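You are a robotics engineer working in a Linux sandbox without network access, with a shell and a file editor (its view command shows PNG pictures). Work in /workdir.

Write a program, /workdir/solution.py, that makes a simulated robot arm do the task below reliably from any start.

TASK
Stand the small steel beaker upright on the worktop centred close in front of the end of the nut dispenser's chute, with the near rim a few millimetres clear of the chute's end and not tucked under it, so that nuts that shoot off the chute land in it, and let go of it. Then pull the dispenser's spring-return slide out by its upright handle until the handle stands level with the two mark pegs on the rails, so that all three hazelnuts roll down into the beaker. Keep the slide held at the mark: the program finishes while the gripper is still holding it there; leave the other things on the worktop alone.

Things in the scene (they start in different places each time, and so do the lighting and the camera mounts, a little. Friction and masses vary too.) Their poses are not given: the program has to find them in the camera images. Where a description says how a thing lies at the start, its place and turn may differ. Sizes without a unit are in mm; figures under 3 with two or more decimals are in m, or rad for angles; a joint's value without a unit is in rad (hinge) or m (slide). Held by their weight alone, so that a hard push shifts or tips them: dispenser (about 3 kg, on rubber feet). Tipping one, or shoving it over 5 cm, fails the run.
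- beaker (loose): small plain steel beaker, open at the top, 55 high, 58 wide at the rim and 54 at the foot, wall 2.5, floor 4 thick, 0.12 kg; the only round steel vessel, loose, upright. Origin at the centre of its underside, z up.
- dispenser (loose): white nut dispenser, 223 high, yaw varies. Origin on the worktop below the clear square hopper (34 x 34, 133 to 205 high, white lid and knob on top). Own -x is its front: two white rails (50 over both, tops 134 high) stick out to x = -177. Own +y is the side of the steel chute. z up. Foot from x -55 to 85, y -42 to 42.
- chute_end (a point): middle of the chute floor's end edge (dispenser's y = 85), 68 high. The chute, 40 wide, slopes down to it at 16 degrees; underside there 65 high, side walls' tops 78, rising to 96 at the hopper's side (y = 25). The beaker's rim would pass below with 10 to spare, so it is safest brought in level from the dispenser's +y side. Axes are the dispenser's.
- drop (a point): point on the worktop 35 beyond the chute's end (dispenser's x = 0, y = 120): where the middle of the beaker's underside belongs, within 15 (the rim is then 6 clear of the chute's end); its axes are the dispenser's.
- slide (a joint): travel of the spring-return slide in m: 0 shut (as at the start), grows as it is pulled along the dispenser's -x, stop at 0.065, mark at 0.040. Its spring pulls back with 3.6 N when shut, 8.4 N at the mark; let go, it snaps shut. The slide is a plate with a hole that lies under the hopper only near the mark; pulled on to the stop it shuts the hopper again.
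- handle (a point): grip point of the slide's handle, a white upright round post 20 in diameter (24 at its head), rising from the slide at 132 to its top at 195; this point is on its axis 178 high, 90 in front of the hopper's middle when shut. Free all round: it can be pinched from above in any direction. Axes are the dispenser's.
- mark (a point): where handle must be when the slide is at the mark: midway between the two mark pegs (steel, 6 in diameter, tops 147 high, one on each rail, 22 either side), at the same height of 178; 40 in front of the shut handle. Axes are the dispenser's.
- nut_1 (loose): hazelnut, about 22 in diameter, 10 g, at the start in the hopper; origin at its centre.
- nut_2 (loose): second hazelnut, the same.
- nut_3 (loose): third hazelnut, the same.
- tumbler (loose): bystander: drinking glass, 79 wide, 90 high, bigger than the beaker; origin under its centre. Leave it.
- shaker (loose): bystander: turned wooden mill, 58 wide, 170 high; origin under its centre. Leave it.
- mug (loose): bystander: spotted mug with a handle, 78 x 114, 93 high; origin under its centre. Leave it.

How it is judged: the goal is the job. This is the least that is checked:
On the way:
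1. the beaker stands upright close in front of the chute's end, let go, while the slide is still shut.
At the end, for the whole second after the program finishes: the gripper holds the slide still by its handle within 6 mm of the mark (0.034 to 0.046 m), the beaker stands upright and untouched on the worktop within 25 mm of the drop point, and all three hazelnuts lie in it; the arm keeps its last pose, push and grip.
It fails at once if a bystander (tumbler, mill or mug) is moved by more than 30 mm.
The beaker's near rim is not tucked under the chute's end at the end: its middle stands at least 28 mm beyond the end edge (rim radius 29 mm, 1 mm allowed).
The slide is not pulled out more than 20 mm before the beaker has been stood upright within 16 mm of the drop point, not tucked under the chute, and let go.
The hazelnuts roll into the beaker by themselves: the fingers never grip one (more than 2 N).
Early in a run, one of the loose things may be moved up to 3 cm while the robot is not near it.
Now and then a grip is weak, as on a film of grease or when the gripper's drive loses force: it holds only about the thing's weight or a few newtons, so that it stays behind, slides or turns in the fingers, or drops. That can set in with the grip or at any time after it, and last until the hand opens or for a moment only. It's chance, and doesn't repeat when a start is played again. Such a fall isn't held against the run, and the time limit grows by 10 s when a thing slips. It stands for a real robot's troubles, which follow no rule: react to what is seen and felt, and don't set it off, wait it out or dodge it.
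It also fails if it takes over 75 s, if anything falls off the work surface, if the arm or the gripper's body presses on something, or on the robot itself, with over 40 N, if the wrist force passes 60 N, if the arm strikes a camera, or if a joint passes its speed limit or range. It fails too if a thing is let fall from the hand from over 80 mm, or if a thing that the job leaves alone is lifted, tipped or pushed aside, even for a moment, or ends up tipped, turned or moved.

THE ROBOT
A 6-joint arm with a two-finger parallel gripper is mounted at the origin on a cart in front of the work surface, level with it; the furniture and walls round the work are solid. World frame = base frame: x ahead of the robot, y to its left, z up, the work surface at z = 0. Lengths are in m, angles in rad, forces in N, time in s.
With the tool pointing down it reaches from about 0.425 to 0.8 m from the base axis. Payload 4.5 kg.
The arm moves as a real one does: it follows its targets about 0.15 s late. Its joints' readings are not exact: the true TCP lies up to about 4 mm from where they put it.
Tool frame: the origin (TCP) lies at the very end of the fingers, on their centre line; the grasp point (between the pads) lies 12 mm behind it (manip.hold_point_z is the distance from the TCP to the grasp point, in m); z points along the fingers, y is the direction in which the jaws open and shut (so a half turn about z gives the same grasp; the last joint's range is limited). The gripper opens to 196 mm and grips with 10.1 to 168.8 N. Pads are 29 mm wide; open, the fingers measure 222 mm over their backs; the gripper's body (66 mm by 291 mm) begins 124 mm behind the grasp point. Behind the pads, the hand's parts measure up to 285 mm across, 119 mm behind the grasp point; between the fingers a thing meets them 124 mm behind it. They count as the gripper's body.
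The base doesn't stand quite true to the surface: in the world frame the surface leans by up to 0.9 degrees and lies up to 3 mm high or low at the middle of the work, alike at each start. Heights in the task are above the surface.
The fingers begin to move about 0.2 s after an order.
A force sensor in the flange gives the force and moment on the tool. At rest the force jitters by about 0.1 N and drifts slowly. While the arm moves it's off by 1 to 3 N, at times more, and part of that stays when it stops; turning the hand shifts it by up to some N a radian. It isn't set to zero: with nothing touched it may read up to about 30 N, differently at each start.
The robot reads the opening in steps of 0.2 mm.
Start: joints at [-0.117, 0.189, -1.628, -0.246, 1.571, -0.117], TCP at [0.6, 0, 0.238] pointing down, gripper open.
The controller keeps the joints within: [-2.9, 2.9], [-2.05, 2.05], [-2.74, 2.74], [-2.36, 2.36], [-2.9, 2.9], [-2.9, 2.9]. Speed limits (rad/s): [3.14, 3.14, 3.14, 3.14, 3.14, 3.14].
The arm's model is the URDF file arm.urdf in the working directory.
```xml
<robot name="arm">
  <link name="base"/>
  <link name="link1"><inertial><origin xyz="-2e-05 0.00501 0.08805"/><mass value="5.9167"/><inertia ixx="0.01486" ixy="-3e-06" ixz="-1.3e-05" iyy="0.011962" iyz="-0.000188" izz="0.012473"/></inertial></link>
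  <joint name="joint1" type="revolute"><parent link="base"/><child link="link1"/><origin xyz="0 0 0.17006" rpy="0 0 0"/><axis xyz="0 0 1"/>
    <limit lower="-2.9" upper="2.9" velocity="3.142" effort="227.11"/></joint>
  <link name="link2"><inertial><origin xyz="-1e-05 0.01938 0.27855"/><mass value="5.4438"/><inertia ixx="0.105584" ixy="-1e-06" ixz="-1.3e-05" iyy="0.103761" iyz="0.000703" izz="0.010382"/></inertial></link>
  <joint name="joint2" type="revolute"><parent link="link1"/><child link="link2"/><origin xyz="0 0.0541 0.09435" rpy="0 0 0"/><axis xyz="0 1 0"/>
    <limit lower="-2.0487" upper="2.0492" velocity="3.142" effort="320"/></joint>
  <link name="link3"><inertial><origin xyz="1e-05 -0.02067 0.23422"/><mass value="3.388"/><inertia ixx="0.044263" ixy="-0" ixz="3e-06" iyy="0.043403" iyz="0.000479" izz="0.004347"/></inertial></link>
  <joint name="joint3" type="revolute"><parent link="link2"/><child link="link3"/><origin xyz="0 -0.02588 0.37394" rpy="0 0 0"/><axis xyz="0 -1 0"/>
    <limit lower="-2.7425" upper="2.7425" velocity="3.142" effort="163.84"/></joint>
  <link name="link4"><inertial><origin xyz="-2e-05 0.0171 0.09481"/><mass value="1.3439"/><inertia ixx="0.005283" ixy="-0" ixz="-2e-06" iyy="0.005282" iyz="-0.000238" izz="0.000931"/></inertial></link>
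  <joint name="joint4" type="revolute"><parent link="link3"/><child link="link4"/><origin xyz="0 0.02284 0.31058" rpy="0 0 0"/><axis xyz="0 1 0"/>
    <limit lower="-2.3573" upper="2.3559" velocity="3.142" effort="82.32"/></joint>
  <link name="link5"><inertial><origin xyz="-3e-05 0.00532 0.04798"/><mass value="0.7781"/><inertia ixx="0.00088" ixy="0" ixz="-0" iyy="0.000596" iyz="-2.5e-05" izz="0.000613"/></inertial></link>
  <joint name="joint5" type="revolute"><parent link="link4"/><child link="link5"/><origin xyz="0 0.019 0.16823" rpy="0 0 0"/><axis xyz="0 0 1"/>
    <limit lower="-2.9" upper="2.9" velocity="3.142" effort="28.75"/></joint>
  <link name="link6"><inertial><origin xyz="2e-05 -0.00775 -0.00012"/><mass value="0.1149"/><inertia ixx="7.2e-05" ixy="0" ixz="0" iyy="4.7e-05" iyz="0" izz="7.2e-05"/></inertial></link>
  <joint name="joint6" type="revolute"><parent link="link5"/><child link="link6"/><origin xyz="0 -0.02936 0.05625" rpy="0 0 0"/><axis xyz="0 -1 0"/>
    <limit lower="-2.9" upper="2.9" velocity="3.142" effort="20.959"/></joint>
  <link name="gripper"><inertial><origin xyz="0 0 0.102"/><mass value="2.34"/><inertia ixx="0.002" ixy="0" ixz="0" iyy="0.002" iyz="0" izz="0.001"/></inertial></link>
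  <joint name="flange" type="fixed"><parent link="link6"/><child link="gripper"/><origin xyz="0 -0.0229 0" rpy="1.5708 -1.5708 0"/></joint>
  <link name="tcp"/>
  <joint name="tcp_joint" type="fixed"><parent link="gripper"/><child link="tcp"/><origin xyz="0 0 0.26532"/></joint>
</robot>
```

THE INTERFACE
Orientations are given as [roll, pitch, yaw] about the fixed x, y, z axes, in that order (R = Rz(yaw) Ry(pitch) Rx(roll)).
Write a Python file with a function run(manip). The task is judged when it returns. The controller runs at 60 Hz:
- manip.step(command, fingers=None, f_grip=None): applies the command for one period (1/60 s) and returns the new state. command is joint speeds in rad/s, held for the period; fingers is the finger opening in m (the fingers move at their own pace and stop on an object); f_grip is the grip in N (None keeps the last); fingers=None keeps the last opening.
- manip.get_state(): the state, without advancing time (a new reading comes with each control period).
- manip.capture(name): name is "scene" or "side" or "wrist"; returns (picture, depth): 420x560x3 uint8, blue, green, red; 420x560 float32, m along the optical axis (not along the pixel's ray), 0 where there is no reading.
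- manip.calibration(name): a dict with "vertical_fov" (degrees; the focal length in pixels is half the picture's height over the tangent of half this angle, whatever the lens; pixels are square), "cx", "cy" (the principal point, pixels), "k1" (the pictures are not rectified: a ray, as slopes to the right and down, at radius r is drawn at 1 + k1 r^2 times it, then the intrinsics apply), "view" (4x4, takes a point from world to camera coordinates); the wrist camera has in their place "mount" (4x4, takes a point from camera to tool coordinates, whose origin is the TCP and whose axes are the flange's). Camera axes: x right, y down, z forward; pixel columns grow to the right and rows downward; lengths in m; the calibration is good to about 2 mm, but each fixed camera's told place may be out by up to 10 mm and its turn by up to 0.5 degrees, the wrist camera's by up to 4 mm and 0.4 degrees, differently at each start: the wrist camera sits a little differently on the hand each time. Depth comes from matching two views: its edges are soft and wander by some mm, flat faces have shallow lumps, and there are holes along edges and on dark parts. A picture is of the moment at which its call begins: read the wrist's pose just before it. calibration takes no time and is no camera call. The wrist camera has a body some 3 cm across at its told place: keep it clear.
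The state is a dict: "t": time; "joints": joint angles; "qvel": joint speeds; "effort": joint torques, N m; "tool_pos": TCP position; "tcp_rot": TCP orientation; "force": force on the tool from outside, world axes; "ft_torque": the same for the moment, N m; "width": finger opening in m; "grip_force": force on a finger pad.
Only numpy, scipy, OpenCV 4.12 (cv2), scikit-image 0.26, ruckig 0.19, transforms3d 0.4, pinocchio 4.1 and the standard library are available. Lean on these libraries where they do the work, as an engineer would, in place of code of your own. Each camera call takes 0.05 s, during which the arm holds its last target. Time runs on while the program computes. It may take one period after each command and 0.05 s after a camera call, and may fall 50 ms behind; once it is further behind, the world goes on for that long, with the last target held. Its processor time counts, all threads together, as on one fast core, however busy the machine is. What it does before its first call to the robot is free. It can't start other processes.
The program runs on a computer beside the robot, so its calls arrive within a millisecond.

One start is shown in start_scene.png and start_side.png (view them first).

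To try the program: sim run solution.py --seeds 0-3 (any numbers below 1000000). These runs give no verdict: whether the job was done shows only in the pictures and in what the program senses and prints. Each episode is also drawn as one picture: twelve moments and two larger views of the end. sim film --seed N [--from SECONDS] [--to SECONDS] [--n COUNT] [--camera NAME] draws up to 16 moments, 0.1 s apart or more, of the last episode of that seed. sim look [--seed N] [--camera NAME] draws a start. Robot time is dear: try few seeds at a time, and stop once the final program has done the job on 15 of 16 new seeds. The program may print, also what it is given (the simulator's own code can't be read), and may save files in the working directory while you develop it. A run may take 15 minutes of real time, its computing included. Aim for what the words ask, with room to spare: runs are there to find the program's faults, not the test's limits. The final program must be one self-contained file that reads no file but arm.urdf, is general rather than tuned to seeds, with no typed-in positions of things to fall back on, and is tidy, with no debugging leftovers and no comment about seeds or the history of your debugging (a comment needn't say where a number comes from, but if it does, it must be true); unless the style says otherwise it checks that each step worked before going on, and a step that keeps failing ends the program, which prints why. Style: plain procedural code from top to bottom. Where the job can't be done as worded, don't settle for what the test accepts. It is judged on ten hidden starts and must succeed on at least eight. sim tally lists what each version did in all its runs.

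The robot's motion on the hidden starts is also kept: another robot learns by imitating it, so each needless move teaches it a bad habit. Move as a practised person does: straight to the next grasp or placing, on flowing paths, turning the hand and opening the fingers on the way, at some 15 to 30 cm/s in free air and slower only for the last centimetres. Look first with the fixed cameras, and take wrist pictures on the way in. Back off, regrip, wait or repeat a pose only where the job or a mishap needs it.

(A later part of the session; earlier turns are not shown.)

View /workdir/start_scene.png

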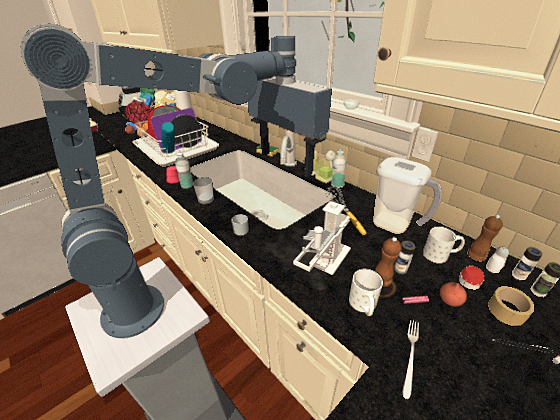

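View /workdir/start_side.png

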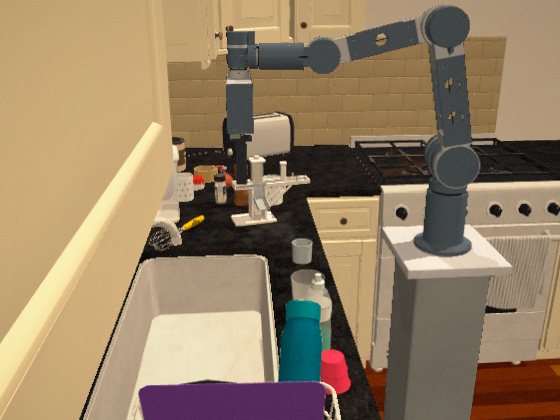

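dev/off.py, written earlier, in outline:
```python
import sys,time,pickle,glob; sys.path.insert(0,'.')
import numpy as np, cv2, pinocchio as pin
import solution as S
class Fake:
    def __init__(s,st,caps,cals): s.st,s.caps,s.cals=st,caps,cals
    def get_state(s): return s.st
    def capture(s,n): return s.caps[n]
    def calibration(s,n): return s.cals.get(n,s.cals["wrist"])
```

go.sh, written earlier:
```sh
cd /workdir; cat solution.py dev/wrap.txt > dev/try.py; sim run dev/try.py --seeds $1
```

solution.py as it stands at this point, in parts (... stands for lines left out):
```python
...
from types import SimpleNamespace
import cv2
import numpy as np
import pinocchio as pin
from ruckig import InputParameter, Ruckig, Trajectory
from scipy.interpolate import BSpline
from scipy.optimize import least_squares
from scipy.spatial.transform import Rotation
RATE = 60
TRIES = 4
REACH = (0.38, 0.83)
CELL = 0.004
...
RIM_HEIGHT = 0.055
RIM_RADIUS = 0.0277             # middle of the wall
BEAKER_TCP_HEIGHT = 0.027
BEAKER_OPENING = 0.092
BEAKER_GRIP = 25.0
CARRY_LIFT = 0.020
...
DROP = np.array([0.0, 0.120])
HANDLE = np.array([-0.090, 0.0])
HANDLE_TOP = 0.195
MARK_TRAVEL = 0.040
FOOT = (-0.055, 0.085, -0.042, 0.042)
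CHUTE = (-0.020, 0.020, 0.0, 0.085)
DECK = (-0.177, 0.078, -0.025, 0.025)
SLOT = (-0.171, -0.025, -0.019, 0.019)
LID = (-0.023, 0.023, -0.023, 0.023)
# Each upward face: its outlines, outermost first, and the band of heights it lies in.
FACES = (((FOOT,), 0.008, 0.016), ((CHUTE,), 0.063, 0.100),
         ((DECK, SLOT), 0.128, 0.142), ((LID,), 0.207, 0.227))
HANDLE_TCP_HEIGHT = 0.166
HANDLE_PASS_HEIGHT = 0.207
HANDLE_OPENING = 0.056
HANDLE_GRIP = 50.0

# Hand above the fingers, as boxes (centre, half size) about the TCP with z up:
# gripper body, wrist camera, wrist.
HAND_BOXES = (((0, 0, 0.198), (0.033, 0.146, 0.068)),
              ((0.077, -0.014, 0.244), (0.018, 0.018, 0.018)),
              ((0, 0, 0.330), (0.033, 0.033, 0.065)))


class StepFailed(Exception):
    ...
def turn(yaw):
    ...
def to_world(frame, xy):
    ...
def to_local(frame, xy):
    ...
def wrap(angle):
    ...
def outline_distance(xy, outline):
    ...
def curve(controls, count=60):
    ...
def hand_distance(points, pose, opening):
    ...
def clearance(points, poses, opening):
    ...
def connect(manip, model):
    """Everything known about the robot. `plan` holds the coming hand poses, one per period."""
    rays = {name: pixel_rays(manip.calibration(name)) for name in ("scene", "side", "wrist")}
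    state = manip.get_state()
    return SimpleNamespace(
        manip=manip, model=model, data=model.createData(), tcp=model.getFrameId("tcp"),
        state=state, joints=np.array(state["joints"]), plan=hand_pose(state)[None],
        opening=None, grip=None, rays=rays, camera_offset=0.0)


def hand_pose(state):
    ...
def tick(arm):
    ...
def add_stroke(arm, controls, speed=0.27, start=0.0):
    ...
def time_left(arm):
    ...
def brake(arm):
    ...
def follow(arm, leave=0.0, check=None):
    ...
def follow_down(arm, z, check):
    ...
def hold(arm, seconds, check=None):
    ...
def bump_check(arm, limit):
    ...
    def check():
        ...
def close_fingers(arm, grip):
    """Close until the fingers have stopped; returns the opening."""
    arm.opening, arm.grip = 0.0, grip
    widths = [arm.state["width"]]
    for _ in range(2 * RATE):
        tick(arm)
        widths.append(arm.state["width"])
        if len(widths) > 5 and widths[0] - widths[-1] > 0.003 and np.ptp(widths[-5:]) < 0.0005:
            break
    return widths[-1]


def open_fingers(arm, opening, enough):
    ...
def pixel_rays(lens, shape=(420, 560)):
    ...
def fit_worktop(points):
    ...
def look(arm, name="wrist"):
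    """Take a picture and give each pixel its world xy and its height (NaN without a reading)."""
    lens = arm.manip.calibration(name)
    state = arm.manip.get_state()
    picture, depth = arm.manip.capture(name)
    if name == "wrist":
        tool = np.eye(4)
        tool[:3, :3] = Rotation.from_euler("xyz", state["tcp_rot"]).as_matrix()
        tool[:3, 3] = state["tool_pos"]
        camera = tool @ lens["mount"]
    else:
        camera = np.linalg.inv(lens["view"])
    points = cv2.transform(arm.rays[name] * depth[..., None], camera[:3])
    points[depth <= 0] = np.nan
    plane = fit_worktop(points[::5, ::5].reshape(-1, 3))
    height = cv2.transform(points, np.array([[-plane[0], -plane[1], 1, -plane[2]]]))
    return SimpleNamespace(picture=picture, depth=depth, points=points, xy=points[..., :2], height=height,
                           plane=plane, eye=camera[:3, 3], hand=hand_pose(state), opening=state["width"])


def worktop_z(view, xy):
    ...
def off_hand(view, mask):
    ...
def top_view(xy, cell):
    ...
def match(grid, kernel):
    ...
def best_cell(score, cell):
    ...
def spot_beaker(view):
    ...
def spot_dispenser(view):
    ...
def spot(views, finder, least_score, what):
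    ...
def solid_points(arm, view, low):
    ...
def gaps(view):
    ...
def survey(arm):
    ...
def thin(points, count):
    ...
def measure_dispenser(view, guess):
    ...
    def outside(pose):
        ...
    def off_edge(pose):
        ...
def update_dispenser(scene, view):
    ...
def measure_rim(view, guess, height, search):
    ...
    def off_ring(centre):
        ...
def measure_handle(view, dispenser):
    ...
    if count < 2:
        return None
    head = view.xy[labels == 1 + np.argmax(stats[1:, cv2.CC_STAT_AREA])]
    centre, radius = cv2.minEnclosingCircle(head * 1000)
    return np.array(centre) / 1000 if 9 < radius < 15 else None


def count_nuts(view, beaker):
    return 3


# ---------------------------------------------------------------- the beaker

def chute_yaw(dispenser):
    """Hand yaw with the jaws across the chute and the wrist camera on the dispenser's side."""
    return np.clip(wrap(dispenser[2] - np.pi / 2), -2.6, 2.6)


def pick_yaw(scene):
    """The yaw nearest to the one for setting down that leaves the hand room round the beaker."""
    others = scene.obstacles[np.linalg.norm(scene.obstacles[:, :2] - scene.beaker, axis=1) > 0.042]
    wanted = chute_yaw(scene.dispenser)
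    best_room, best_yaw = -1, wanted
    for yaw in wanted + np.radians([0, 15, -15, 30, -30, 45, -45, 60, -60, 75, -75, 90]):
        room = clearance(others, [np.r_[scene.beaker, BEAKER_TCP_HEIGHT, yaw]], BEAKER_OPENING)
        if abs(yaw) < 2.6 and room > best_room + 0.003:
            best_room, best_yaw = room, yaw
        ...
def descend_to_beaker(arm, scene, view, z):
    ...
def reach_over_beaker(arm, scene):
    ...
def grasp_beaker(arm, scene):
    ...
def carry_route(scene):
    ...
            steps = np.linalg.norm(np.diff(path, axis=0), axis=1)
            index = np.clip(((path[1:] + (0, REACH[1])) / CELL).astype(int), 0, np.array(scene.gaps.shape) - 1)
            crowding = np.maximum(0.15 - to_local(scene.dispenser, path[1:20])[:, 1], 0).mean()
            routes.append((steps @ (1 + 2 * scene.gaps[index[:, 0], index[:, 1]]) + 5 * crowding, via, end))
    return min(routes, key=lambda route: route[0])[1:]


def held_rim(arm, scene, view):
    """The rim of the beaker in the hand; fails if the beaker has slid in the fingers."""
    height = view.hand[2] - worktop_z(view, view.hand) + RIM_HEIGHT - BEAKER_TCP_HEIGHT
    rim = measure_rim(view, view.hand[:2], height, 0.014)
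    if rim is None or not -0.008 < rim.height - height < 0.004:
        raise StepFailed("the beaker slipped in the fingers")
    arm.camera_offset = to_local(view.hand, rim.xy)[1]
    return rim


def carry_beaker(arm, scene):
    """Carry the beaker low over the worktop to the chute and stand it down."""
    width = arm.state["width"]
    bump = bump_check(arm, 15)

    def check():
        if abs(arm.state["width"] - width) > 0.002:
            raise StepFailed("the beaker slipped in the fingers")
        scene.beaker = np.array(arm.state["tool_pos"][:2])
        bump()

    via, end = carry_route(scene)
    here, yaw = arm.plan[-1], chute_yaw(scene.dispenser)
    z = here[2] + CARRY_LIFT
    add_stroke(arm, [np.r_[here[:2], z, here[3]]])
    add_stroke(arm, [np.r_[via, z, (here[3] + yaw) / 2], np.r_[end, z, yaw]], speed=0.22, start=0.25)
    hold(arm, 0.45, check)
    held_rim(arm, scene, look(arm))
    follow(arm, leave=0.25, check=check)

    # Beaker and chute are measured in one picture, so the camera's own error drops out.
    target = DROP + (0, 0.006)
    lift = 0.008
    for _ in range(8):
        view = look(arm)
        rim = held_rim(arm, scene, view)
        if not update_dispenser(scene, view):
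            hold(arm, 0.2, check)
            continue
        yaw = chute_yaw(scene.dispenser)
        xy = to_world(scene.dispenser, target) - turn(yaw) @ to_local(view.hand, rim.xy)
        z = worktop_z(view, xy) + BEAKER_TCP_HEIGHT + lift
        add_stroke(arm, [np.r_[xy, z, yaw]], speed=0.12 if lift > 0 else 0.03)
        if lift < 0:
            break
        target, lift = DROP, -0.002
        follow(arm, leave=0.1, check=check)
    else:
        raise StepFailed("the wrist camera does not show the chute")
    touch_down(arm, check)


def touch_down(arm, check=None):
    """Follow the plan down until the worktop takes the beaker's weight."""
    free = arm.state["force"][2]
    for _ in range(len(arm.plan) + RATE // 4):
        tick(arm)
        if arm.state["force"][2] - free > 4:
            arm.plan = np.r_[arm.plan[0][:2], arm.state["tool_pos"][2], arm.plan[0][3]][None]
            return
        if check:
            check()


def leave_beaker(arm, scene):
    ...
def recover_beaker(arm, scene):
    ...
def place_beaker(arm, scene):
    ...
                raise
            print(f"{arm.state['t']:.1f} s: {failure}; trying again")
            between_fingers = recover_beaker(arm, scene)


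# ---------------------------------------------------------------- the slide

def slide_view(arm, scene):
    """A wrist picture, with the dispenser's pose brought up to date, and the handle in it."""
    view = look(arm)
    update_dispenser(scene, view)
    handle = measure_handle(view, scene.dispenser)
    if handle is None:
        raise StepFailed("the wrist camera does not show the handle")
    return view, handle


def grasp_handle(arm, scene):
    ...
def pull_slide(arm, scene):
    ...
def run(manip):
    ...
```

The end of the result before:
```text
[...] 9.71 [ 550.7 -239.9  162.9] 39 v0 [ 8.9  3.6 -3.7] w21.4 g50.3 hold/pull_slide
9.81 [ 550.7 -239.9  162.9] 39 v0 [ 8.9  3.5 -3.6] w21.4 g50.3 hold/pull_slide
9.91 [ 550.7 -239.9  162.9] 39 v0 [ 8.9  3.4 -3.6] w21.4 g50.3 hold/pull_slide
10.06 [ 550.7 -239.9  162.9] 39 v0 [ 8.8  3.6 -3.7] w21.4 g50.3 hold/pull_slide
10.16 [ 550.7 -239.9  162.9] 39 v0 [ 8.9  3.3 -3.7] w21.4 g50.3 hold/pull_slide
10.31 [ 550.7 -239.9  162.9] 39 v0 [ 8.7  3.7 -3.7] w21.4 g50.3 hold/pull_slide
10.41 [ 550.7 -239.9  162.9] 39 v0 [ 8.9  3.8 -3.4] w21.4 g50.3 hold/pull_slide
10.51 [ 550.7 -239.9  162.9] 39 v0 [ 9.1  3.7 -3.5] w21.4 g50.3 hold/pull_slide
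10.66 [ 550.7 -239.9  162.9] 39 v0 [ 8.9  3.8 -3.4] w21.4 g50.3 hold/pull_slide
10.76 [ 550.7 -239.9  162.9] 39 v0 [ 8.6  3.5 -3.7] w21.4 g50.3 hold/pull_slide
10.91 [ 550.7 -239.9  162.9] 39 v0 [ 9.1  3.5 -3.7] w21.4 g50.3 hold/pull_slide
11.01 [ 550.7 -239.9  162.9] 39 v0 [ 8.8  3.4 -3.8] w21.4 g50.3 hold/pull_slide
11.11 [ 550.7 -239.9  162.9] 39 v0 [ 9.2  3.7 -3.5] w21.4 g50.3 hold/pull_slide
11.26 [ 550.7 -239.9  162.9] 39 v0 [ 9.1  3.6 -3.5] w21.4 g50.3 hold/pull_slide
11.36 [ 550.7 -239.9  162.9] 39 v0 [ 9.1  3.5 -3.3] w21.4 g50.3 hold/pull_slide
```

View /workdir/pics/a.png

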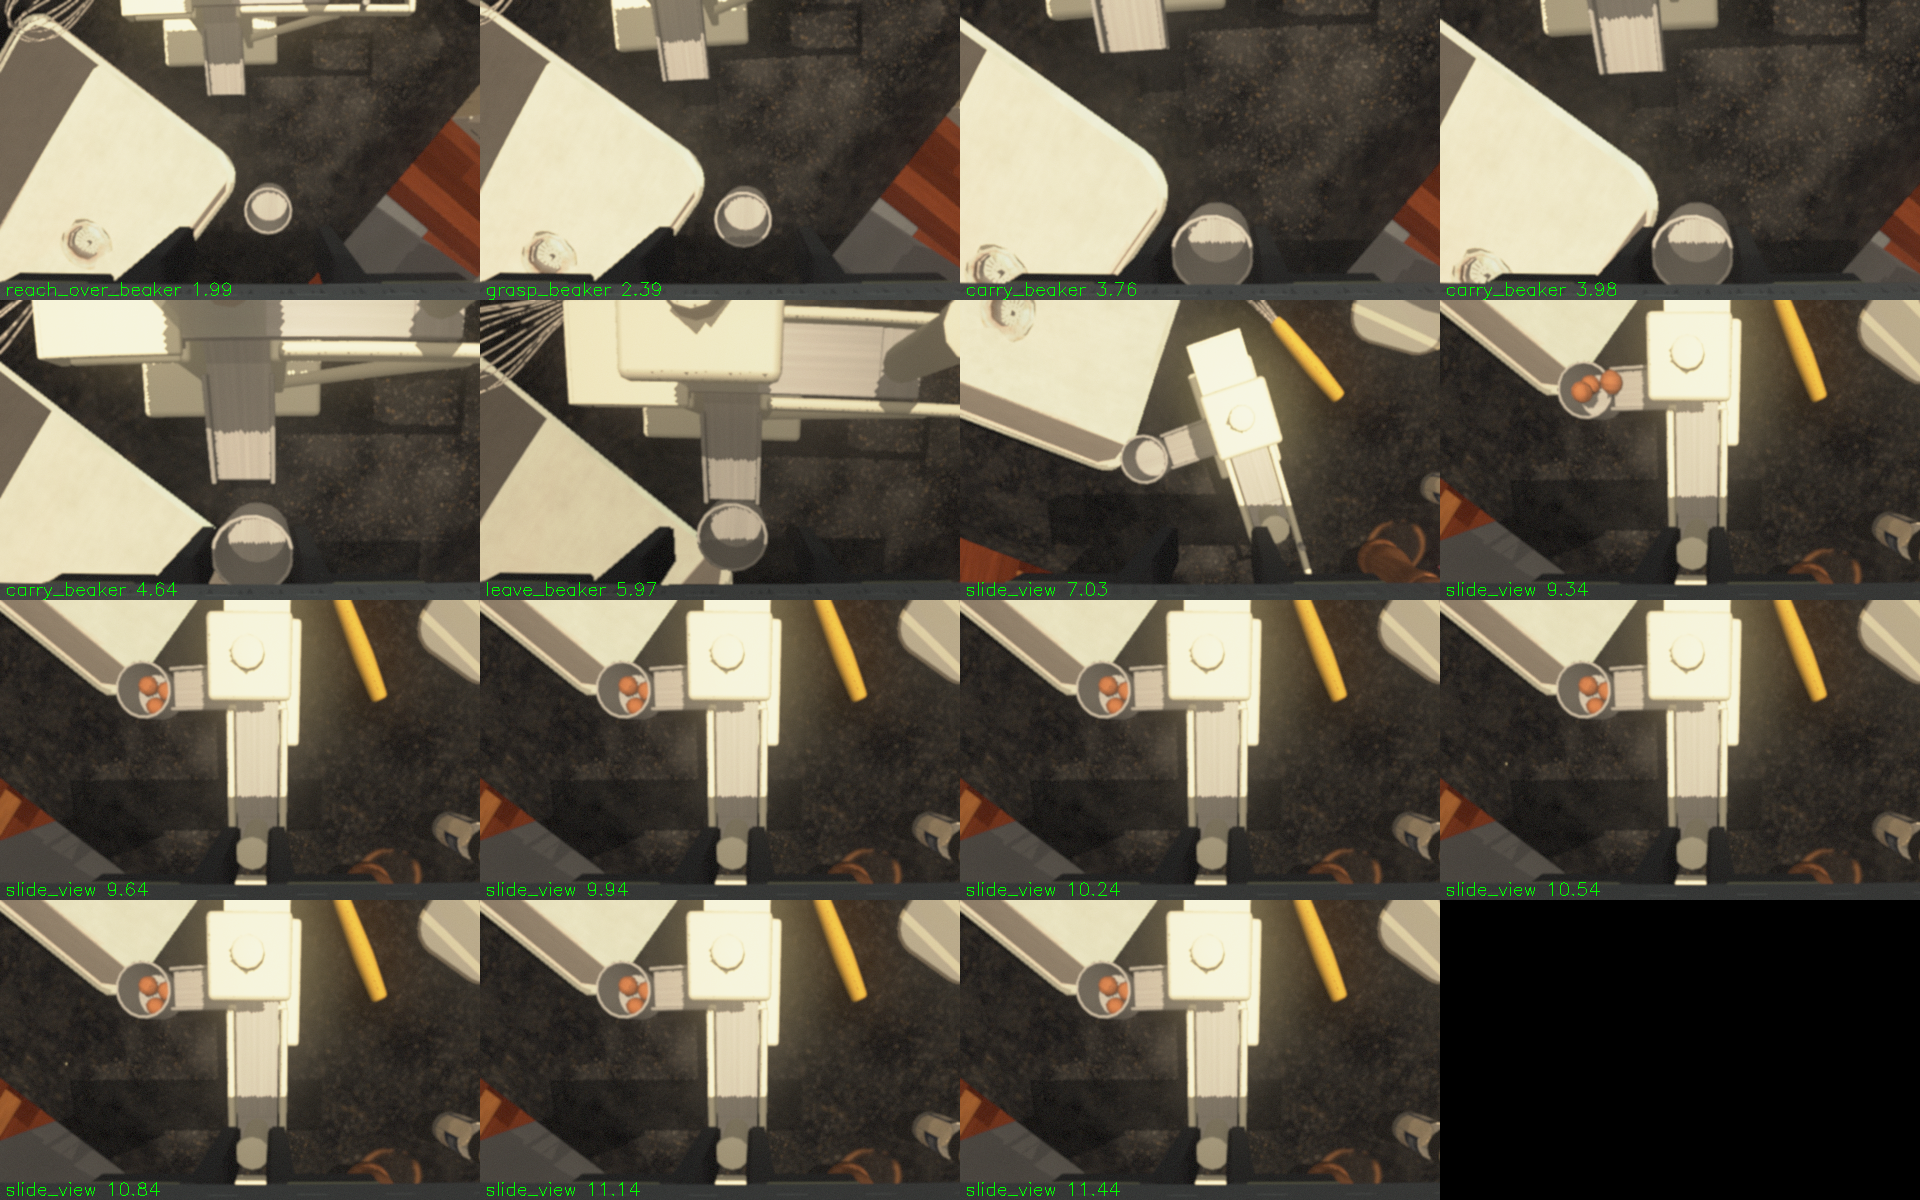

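```bash
cd /workdir; cat > dev/an.py <<'E'
import sys; sys.path.insert(0,'dev')
from off import *
np.set_printoptions(precision=1,suppress=True,linewidth=200)
L=pickle.load(open(sys.argv[1],'rb'));a=arm_of(L['pics'][0][2],{},L['cal']);D=None
for nm,tag,st,cap in L['pics']:
    a.manip.st=st;a.manip.caps[nm]=cap;v=S.look(a,nm)
    if nm=='scene' and D is None: D=S.spot_dispenser(v)[1]
    if nm!='wrist':continue
    p=S.measure_dispenser(v,D)
    if p is not None:D=p
    h=S.measure_handle(v,D);loc=S.to_local(D,v.xy)
    def hh(o,lo,hi):
        k=(S.outline_distance(loc,o)<0)&(v.height>lo)&(v.height<hi);return np.median(v.height[k])*1000 if k.sum()>20 else np.nan
    r=S.measure_rim(v,S.to_world(D,S.DROP),.055,.02)
    print(f"{st['t']:.2f}",tag,None if p is None else p*[1000,1000,57.3],'handle',None if h is None else (S.to_local(D,h)*1000,S.to_local(v.hand,h)*1000),'tcp',S.to_local(D,v.hand[:2])*1000,'h',np.array([hh((.05,.07,-.02,.02),.12,.15),hh((-.022,.022,-.022,.022),.2,.22),hh((-.07,-.04,-.01,.01),.12,.15),hh((.06,.08,-.04,.04),.007,.03)]),'rim',r and S.to_local(D,r.xy)*1000)
nm,tag,st,(im,z)=L['pics'][-1]
c=cv2.applyColorMap(np.clip((np.nan_to_num(v.height)+.02)/.25*255,0,255).astype(np.uint8),cv2.COLORMAP_TURBO);c[z==0]=0
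cv2.imwrite('pics/b.png',cv2.resize(np.hstack([im[:300,90:320],c[:300,90:320]]),None,fx=3.5,fy=3.5,interpolation=0))
E
python dev/an.py logs/r1496.pkl
```

View /workdir/pics/b.png

View /workdir/pics/film_9_1.png

```text
1.99 reach_over_beaker [ 651.4 -157.4   38. ] handle None tcp [-39.3 211. ] h [138.4   nan   nan  12.3] rim None
2.39 grasp_beaker [ 651.2 -157.4   38.2] handle None tcp [-42.  216.9] h [ nan  nan  nan 12.3] rim None
3.76 carry_beaker [ 651.3 -157.1   38.3] handle None tcp [-42.3 218.4] h [ nan  nan  nan 12.2] rim None
3.98 carry_beaker [ 651.  -157.1   38.5] handle None tcp [-34.  205.8] h [ nan  nan  nan 12.3] rim None
4.64 carry_beaker [ 651.  -156.8   38.3] handle None tcp [ -6.6 136.7] h [138.5   nan 132.4  12.3] rim [ -4.  137.3]
5.97 leave_beaker [ 651.5 -155.9   38.5] handle (array([-90.2,   0.6]), array([114.5, -88.6])) tcp [ -5.  117.7] h [138.5 213.5 132.4  12.2] rim [ -0.3 118.7]
7.03 slide_view [ 649.2 -158.2   39.1] handle (array([-89.6,   0.6]), array([  5.4, -46.3])) tcp [-80.1  46.3] h [138.6 213.6 132.4  12. ] rim [ -0.  119.2]
9.34 slide_view [ 645.8 -161.6   38.4] handle (array([-123.1,   -0.5]), array([-0. ,  1.8])) tcp [-123.1   -2.3] h [140.8 214.6 132.2  15. ] rim [  2.  120.2]
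9.64 slide_view [ 646.  -161.4   38.2] handle (array([-123.6,    0.9]), array([-0.1,  3.5])) tcp [-123.5   -2.6] h [140.7 214.6 132.2  14.7] rim [  1.7 122.1]
9.94 slide_view [ 646.1 -161.4   38.2] handle (array([-123.1,    0.4]), array([0.4, 3.1])) tcp [-123.5   -2.7] h [140.8 214.6 132.2  14.8] rim [  1.7 121.9]
10.24 slide_view [ 646.  -161.5   38.1] handle (array([-123.2,    0. ]), array([0.2, 2.9])) tcp [-123.4   -2.8] h [140.6 214.6 132.1  15. ] rim [  1.7 122.3]
10.54 slide_view [ 646.  -161.5   38.2] handle (array([-122.9,    0.1]), array([0.5, 2.9])) tcp [-123.4   -2.8] h [140.7 214.6 132.1  14.6] rim [  2.1 121.9]
10.84 slide_view [ 645.9 -161.5   38.3] handle (array([-122.6,    0.1]), array([0.8, 2.6])) tcp [-123.3   -2.5] h [140.7 214.6 132.1  14.9] rim [  2.3 122. ]
11.14 slide_view [ 646.  -161.4   38.2] handle (array([-123.2,   -0.4]), array([0.3, 2.4])) tcp [-123.4   -2.7] h [140.7 214.6 132.2  14.6] rim [  1.7 121.7]
11.44 slide_view [ 645.8 -161.5   38.1] handle (array([-122.9,    0. ]), array([0.4, 3. ])) tcp [-123.2   -2.9] h [140.8 214.6 132.1  14.6] rim [  1.8 122. ]
```

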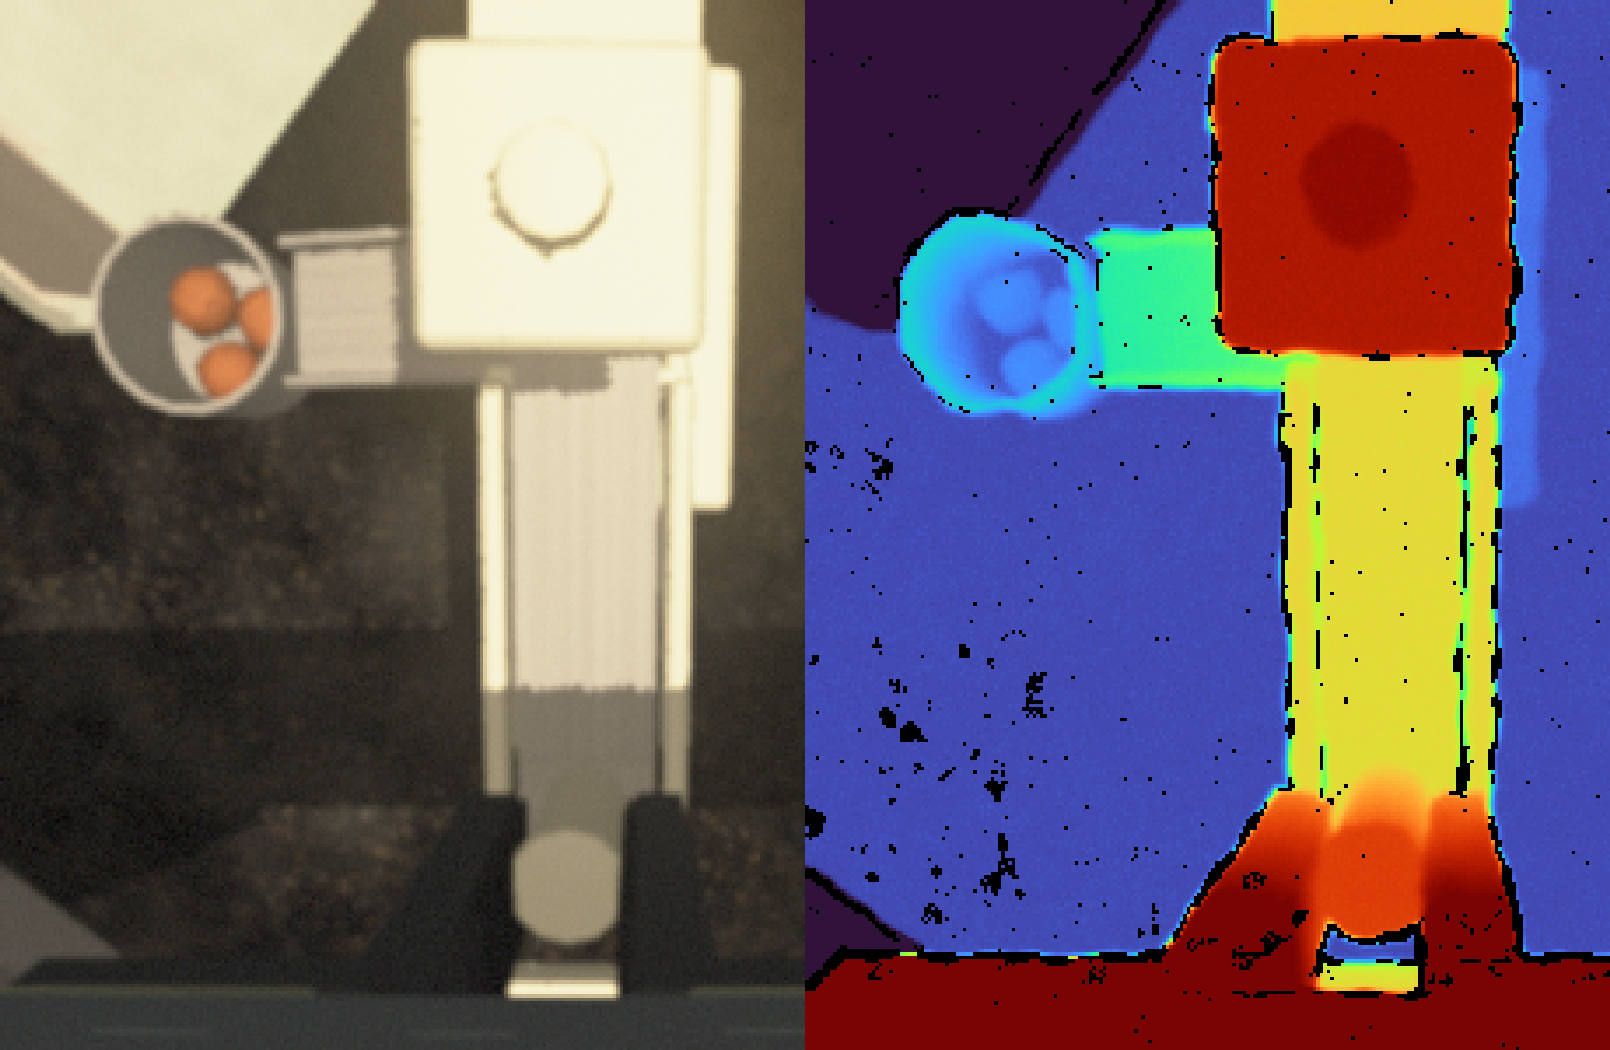

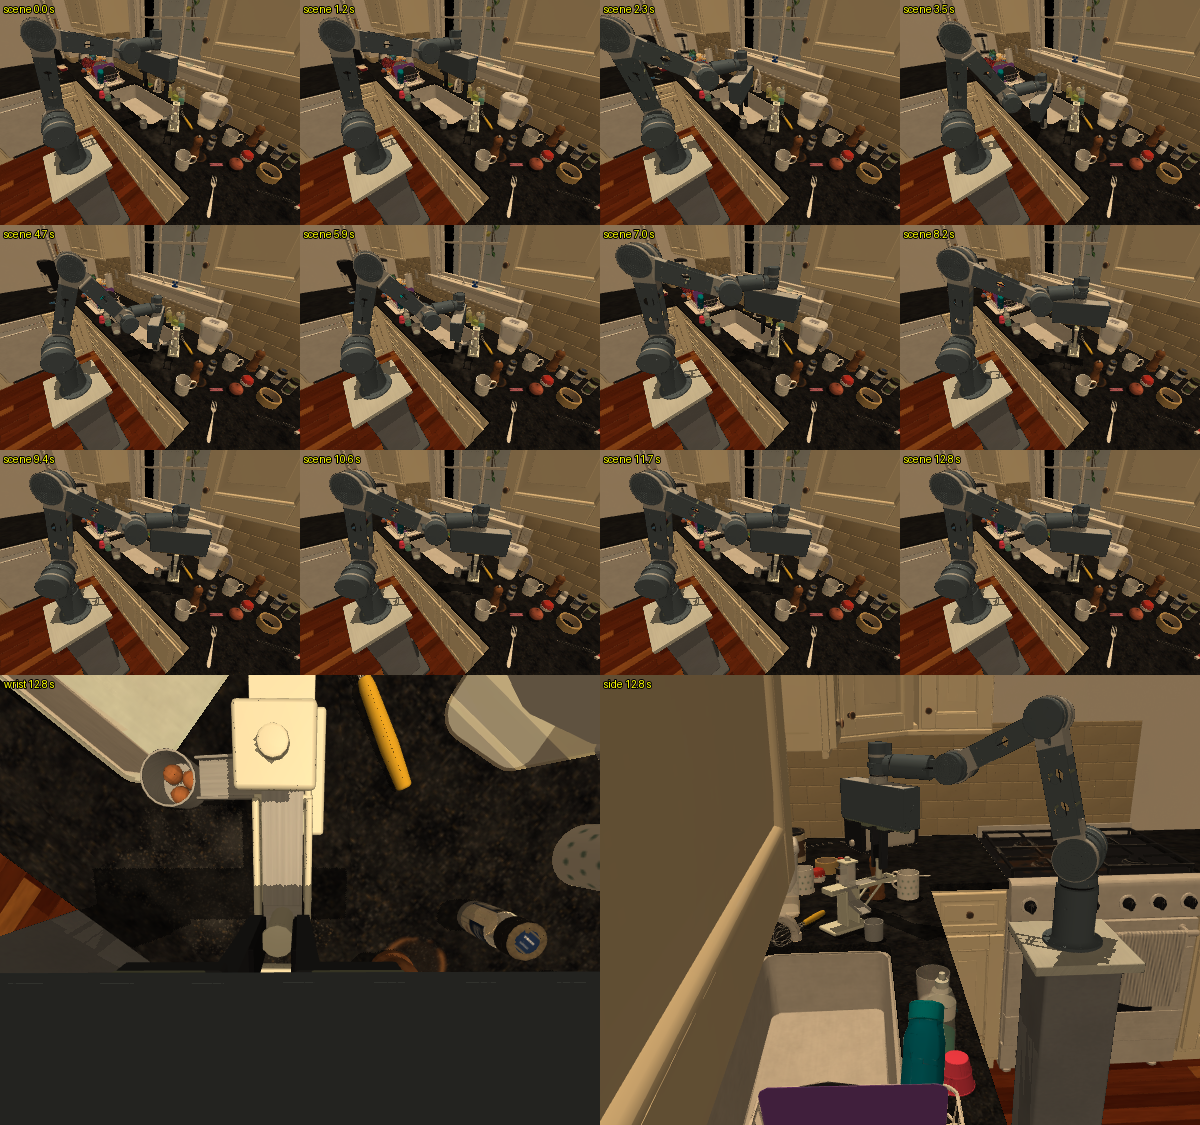

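```bash
cd /workdir; python - <<'E'
s=open('solution.py').read()
def rep(a,b):
    global s
    assert s.count(a)==1,a
    s=s.replace(a,b)
rep("camera_offset=0.0)","camera_offset=0.0, free_force=state[\"force\"])")
rep('''    """Close until the fingers have stopped; returns the opening."""''','''    """Close until the fingers have stopped, noting the force before they touch; returns the opening."""''')
rep('''        widths.append(arm.state["width"])
''','''        widths.append(arm.state["width"])
        if widths[0] - widths[-1] < 0.020:
            arm.free_force = 0.6 * arm.free_force + 0.4 * arm.state["force"]
''')
rep('''def count_nuts(view, beaker):
    return 3
''','''def count_nuts(view, beaker):
    """How many nut-sized discs, up to three, it takes to cover the brown seen inside the beaker."""
    hue, saturation, _ = cv2.split(cv2.cvtColor(view.picture, cv2.COLOR_BGR2HSV))
    mask = (saturation > 105) & (hue < 18) & (view.height > 0.004) & (view.height < RIM_HEIGHT)
    mask[mask] = np.linalg.norm(view.xy[mask] - beaker, axis=1) < RIM_RADIUS
    mask = cv2.morphologyEx(mask.astype(np.uint8), cv2.MORPH_OPEN, np.ones((2, 2), np.uint8)) > 0
    if mask.sum() < 30:
        return 0
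    brown = thin(view.rays[mask][:, :2] * np.median(view.depth[mask]), 200)
    span = np.arange(-0.024, 0.025, 0.002)
    centres = brown.mean(axis=0) + np.dstack(np.meshgrid(span, span)).reshape(-1, 2)
    uncovered = (np.linalg.norm(brown - centres[:, None], axis=2) > NUT_RADIUS + 0.002).astype(np.float32)
    left_over = np.array([uncovered.sum(axis=1).min(), (uncovered @ uncovered.T).min()]) / len(brown)
    return 1 + int(np.sum(left_over > 0.03))
''')
rep("depth=depth, points=points, xy=points[..., :2], height=height,\n                           plane=plane, eye=camera[:3, 3], hand=hand_pose(state), opening=state[\"width\"])",
"depth=depth, rays=arm.rays[name], points=points,\n                           xy=points[..., :2], height=height, plane=plane, eye=camera[:3, 3],\n                           hand=hand_pose(state), opening=state[\"width\"])")
rep("HANDLE_GRIP = 50.0\n","HANDLE_GRIP = 50.0\nPULL_GIVE = 0.002               # how far the arm gives under the spring\nNUT_RADIUS = 0.011\n")
a=s.index("    # Beaker and chute are measured");b=s.index("def touch_down")
s=s[:a]+'''    steer_to_drop(arm, scene, DROP + (0, 0.006), 0.008, check)
    follow(arm, leave=0.1, check=check)
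    ground = steer_to_drop(arm, scene, DROP, 0.008, check)
    here = arm.plan[-1]
    add_stroke(arm, [np.r_[here[:2], ground + BEAKER_TCP_HEIGHT - 0.002, here[3]]], speed=0.03)
    touch_down(arm, check)


'''+s[b:]
rep('''def carry_beaker(''','''def steer_to_drop(arm, scene, place, lift, check):
    """Steer the held beaker to hover over a place in the dispenser's frame; returns the worktop's z.

    Beaker and chute are measured in one picture, so the camera's own error drops out.
    """
    for _ in range(TRIES):
        view = look(arm)
        rim = held_rim(arm, view)
        if update_dispenser(scene, view):
            yaw = chute_yaw(scene.dispenser)
            xy = to_world(scene.dispenser, place) - turn(yaw) @ to_local(view.hand, rim.xy)
            ground = worktop_z(view, xy)
            add_stroke(arm, [np.r_[xy, ground + BEAKER_TCP_HEIGHT + lift, yaw]], speed=0.13)
            return ground
        hold(arm, 0.2, check)
    raise StepFailed("the wrist camera does not show the chute")


def carry_beaker(''')
rep("def held_rim(arm, scene, view)","def held_rim(arm, view)")
rep("held_rim(arm, scene, look(arm))","held_rim(arm, look(arm))")
a=s.index("def slide_view")
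s=s[:a]+'''def find_handle(arm, scene):
    """A wrist picture and the handle in it, with the dispenser's pose brought up to date."""
    for _ in range(TRIES):
        view = look(arm)
        update_dispenser(scene, view)
        handle = measure_handle(view, scene.dispenser)
        if handle is not None:
            return view, handle
        hold(arm, 0.1)
    raise StepFailed("the wrist camera does not show the handle")


def steer_to_handle(arm, scene, view, handle):
    yaw = arm.plan[-1][3] + wrap(scene.dispenser[2] - arm.plan[-1][3])
    xy = handle - turn(view.hand[3]) @ (0, arm.camera_offset)
    add_stroke(arm, [np.r_[xy, arm.plan[-1][2], yaw]], speed=0.12)


def grasp_handle(arm, scene):
    """Finish the swing over the handle, come down round it and pinch it across the slide."""
    bump = bump_check(arm, 12)
    follow(arm, leave=0.35, check=bump)
    view = look(arm)
    update_dispenser(scene, view)
    steer_to_handle(arm, scene, view, to_world(scene.dispenser, HANDLE))
    over = arm.plan[-1]
    add_stroke(arm, [np.r_[over[:2], worktop_z(view, over) + HANDLE_TCP_HEIGHT, over[3]]],
               speed=0.12, start=time_left(arm) - 0.15)
    follow(arm, leave=0.15, check=bump)
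    steer_to_handle(arm, scene, *find_handle(arm, scene))
    follow(arm, leave=0.1, check=bump)
    if not 0.016 < close_fingers(arm, HANDLE_GRIP) < 0.028:
        raise StepFailed("the fingers did not close on the handle")


def handle_check(arm):
    """A check that the handle is still held, which also keeps the dispenser flat on its feet.

    The hand yields to any push across the slide, and bears up in step with the spring's
    pull, which would otherwise lean the dispenser forward.
    """
    width = arm.state["width"]
    yielded = np.zeros(2)

    def check():
        force = arm.state["force"] - arm.free_force
        yaw = arm.plan[0][3]
        pull, across = force[:2] @ turn(yaw)
        if abs(arm.state["width"] - width) > 0.005:
            raise StepFailed("the handle slipped out of the fingers")
        if np.linalg.norm(force) > 25:
            raise StepFailed("the slide is stuck")
        excess = np.array([across, force[2] + 0.7 * max(pull, 0)])
        step = 0.0009 / RATE * (excess - np.clip(excess, -0.7, 0.7))
        step = np.clip(yielded + step, -0.005, 0.005) - yielded
        yielded[:] += step
        arm.plan = arm.plan + np.r_[turn(yaw) @ (0, step[0]), step[1], 0]
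    return check


def draw(arm, distance, check):
    """Draw the slide further out (or let it back in) and let the arm catch up."""
    here = arm.plan[-1]
    add_stroke(arm, [np.r_[to_world(here, (-distance, 0)), here[2:]]], speed=0.06)
    hold(arm, time_left(arm) + 0.25, check)


def pull_to_mark(arm, scene):
    """Pull the slide to the mark and hold it there until the nuts are seen in the beaker."""
    check = handle_check(arm)
    draw(arm, MARK_TRAVEL + PULL_GIVE, check)
    nuts = 0
    for waited in range(1, 21):
        view, handle = find_handle(arm, scene)
        if abs(to_local(view.hand, handle)[0]) > 0.010:
            raise StepFailed("the handle slid in the fingers")
        travel = HANDLE[0] - to_local(scene.dispenser, handle)[0]
        rim = measure_rim(view, scene.beaker, RIM_HEIGHT, 0.015)
        scene.beaker = rim.xy if rim else scene.beaker
        nuts_before, nuts = nuts, count_nuts(view, scene.beaker)
        if abs(travel - MARK_TRAVEL) > 0.002:
            draw(arm, MARK_TRAVEL - travel, check)
        elif nuts == nuts_before == 3:
            print(f"slide held at {travel * 1000:.1f} mm, three nuts in the beaker")
            return
        elif waited in (8, 14) and nuts < 3:
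            # A nut may have caught on the edge of the hole: work the slide to and fro.
            for distance in (0.005, -0.010, 0.005):
                draw(arm, distance, check)
        else:
            hold(arm, 0.2, check)
    print(f"not confirmed: slide held at {travel * 1000:.1f} mm, {nuts} of three nuts seen in the beaker")


def work_slide(arm, scene):
    for attempt in range(TRIES):
        try:
            grasp_handle(arm, scene)
            pull_to_mark(arm, scene)
            return
        except StepFailed as failure:
            if attempt == TRIES - 1:
                raise
            print(f"{arm.state['t']:.1f} s: {failure}; trying again")
            brake(arm)
            if arm.opening == 0:
                open_fingers(arm, HANDLE_OPENING, HANDLE_OPENING - 0.008)
            else:
                here = arm.plan[-1]
                ground = worktop_z(look(arm), here)
                add_stroke(arm, [np.r_[here[:2], ground + HANDLE_PASS_HEIGHT, here[3]]])
                follow(arm)


def run(manip):
    arm = connect(manip, pin.buildModelFromUrdf("arm.urdf"))
    try:
        scene = survey(arm)
        place_beaker(arm, scene)
        work_slide(arm, scene)
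    except StepFailed as failure:
        print(f"stopped at {arm.state['t']:.1f} s: {failure}")
        brake(arm)
        follow(arm)
'''
open('solution.py','w').write(s)
E
sh dev/go.sh 0-3
```

```text
seed 0: ran (11.93 s, 0.45 s of it while the program computed)
  peaks (forces smoothed over 0.04 s; joint_speed as a share of its limit): {'wrist_N': 7.74, 'joint_speed': 0.58}
  printed:
    beaker stands +0.9 mm across and -8.1 mm out from the drop point
    6.3 s: the beaker stands off the drop point; trying again
    8.7 s: the fingers did not close on the beaker; trying again
    stopped at 10.3 s: the fixed cameras do not show the beaker
    /workdir/logs/r1580.pkl
seed 1: ran (10.62 s, 0.53 s of it while the program computed)
  peaks (forces smoothed over 0.04 s; joint_speed as a share of its limit): {'wrist_N': 9.9, 'joint_speed': 0.63}
  printed:
    beaker stands -0.0 mm across and -1.1 mm out from the drop point
    slide held at 38.7 mm, three nuts in the beaker
    /workdir/logs/r1578.pkl
seed 2: ran (12.18 s, 0.63 s of it while the program computed)
  peaks (forces smoothed over 0.04 s; joint_speed as a share of its limit): {'wrist_N': 10.84, 'joint_speed': 0.65}
  printed:
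    beaker stands +0.7 mm across and -0.6 mm out from the drop point
    slide held at 40.2 mm, three nuts in the beaker
    /workdir/logs/r1579.pkl
seed 3: ran (13.93 s, 1.48 s of it while the program computed)
  peaks (forces smoothed over 0.04 s; joint_speed as a share of its limit): {'wrist_N': 10.55, 'joint_speed': 0.63}
  printed:
    beaker stands +1.9 mm across and -0.7 mm out from the drop point
    slide held at 40.4 mm, three nuts in the beaker
    /workdir/logs/r1584.pkl
seed 0 drawn, picture: /workdir/pics/film_13_0.png
seed 1 drawn, picture: /workdir/pics/film_13_1.png
seed 2 drawn, picture: /workdir/pics/film_13_2.png
seed 3 drawn, picture: /workdir/pics/film_13_3.png
4 run
```

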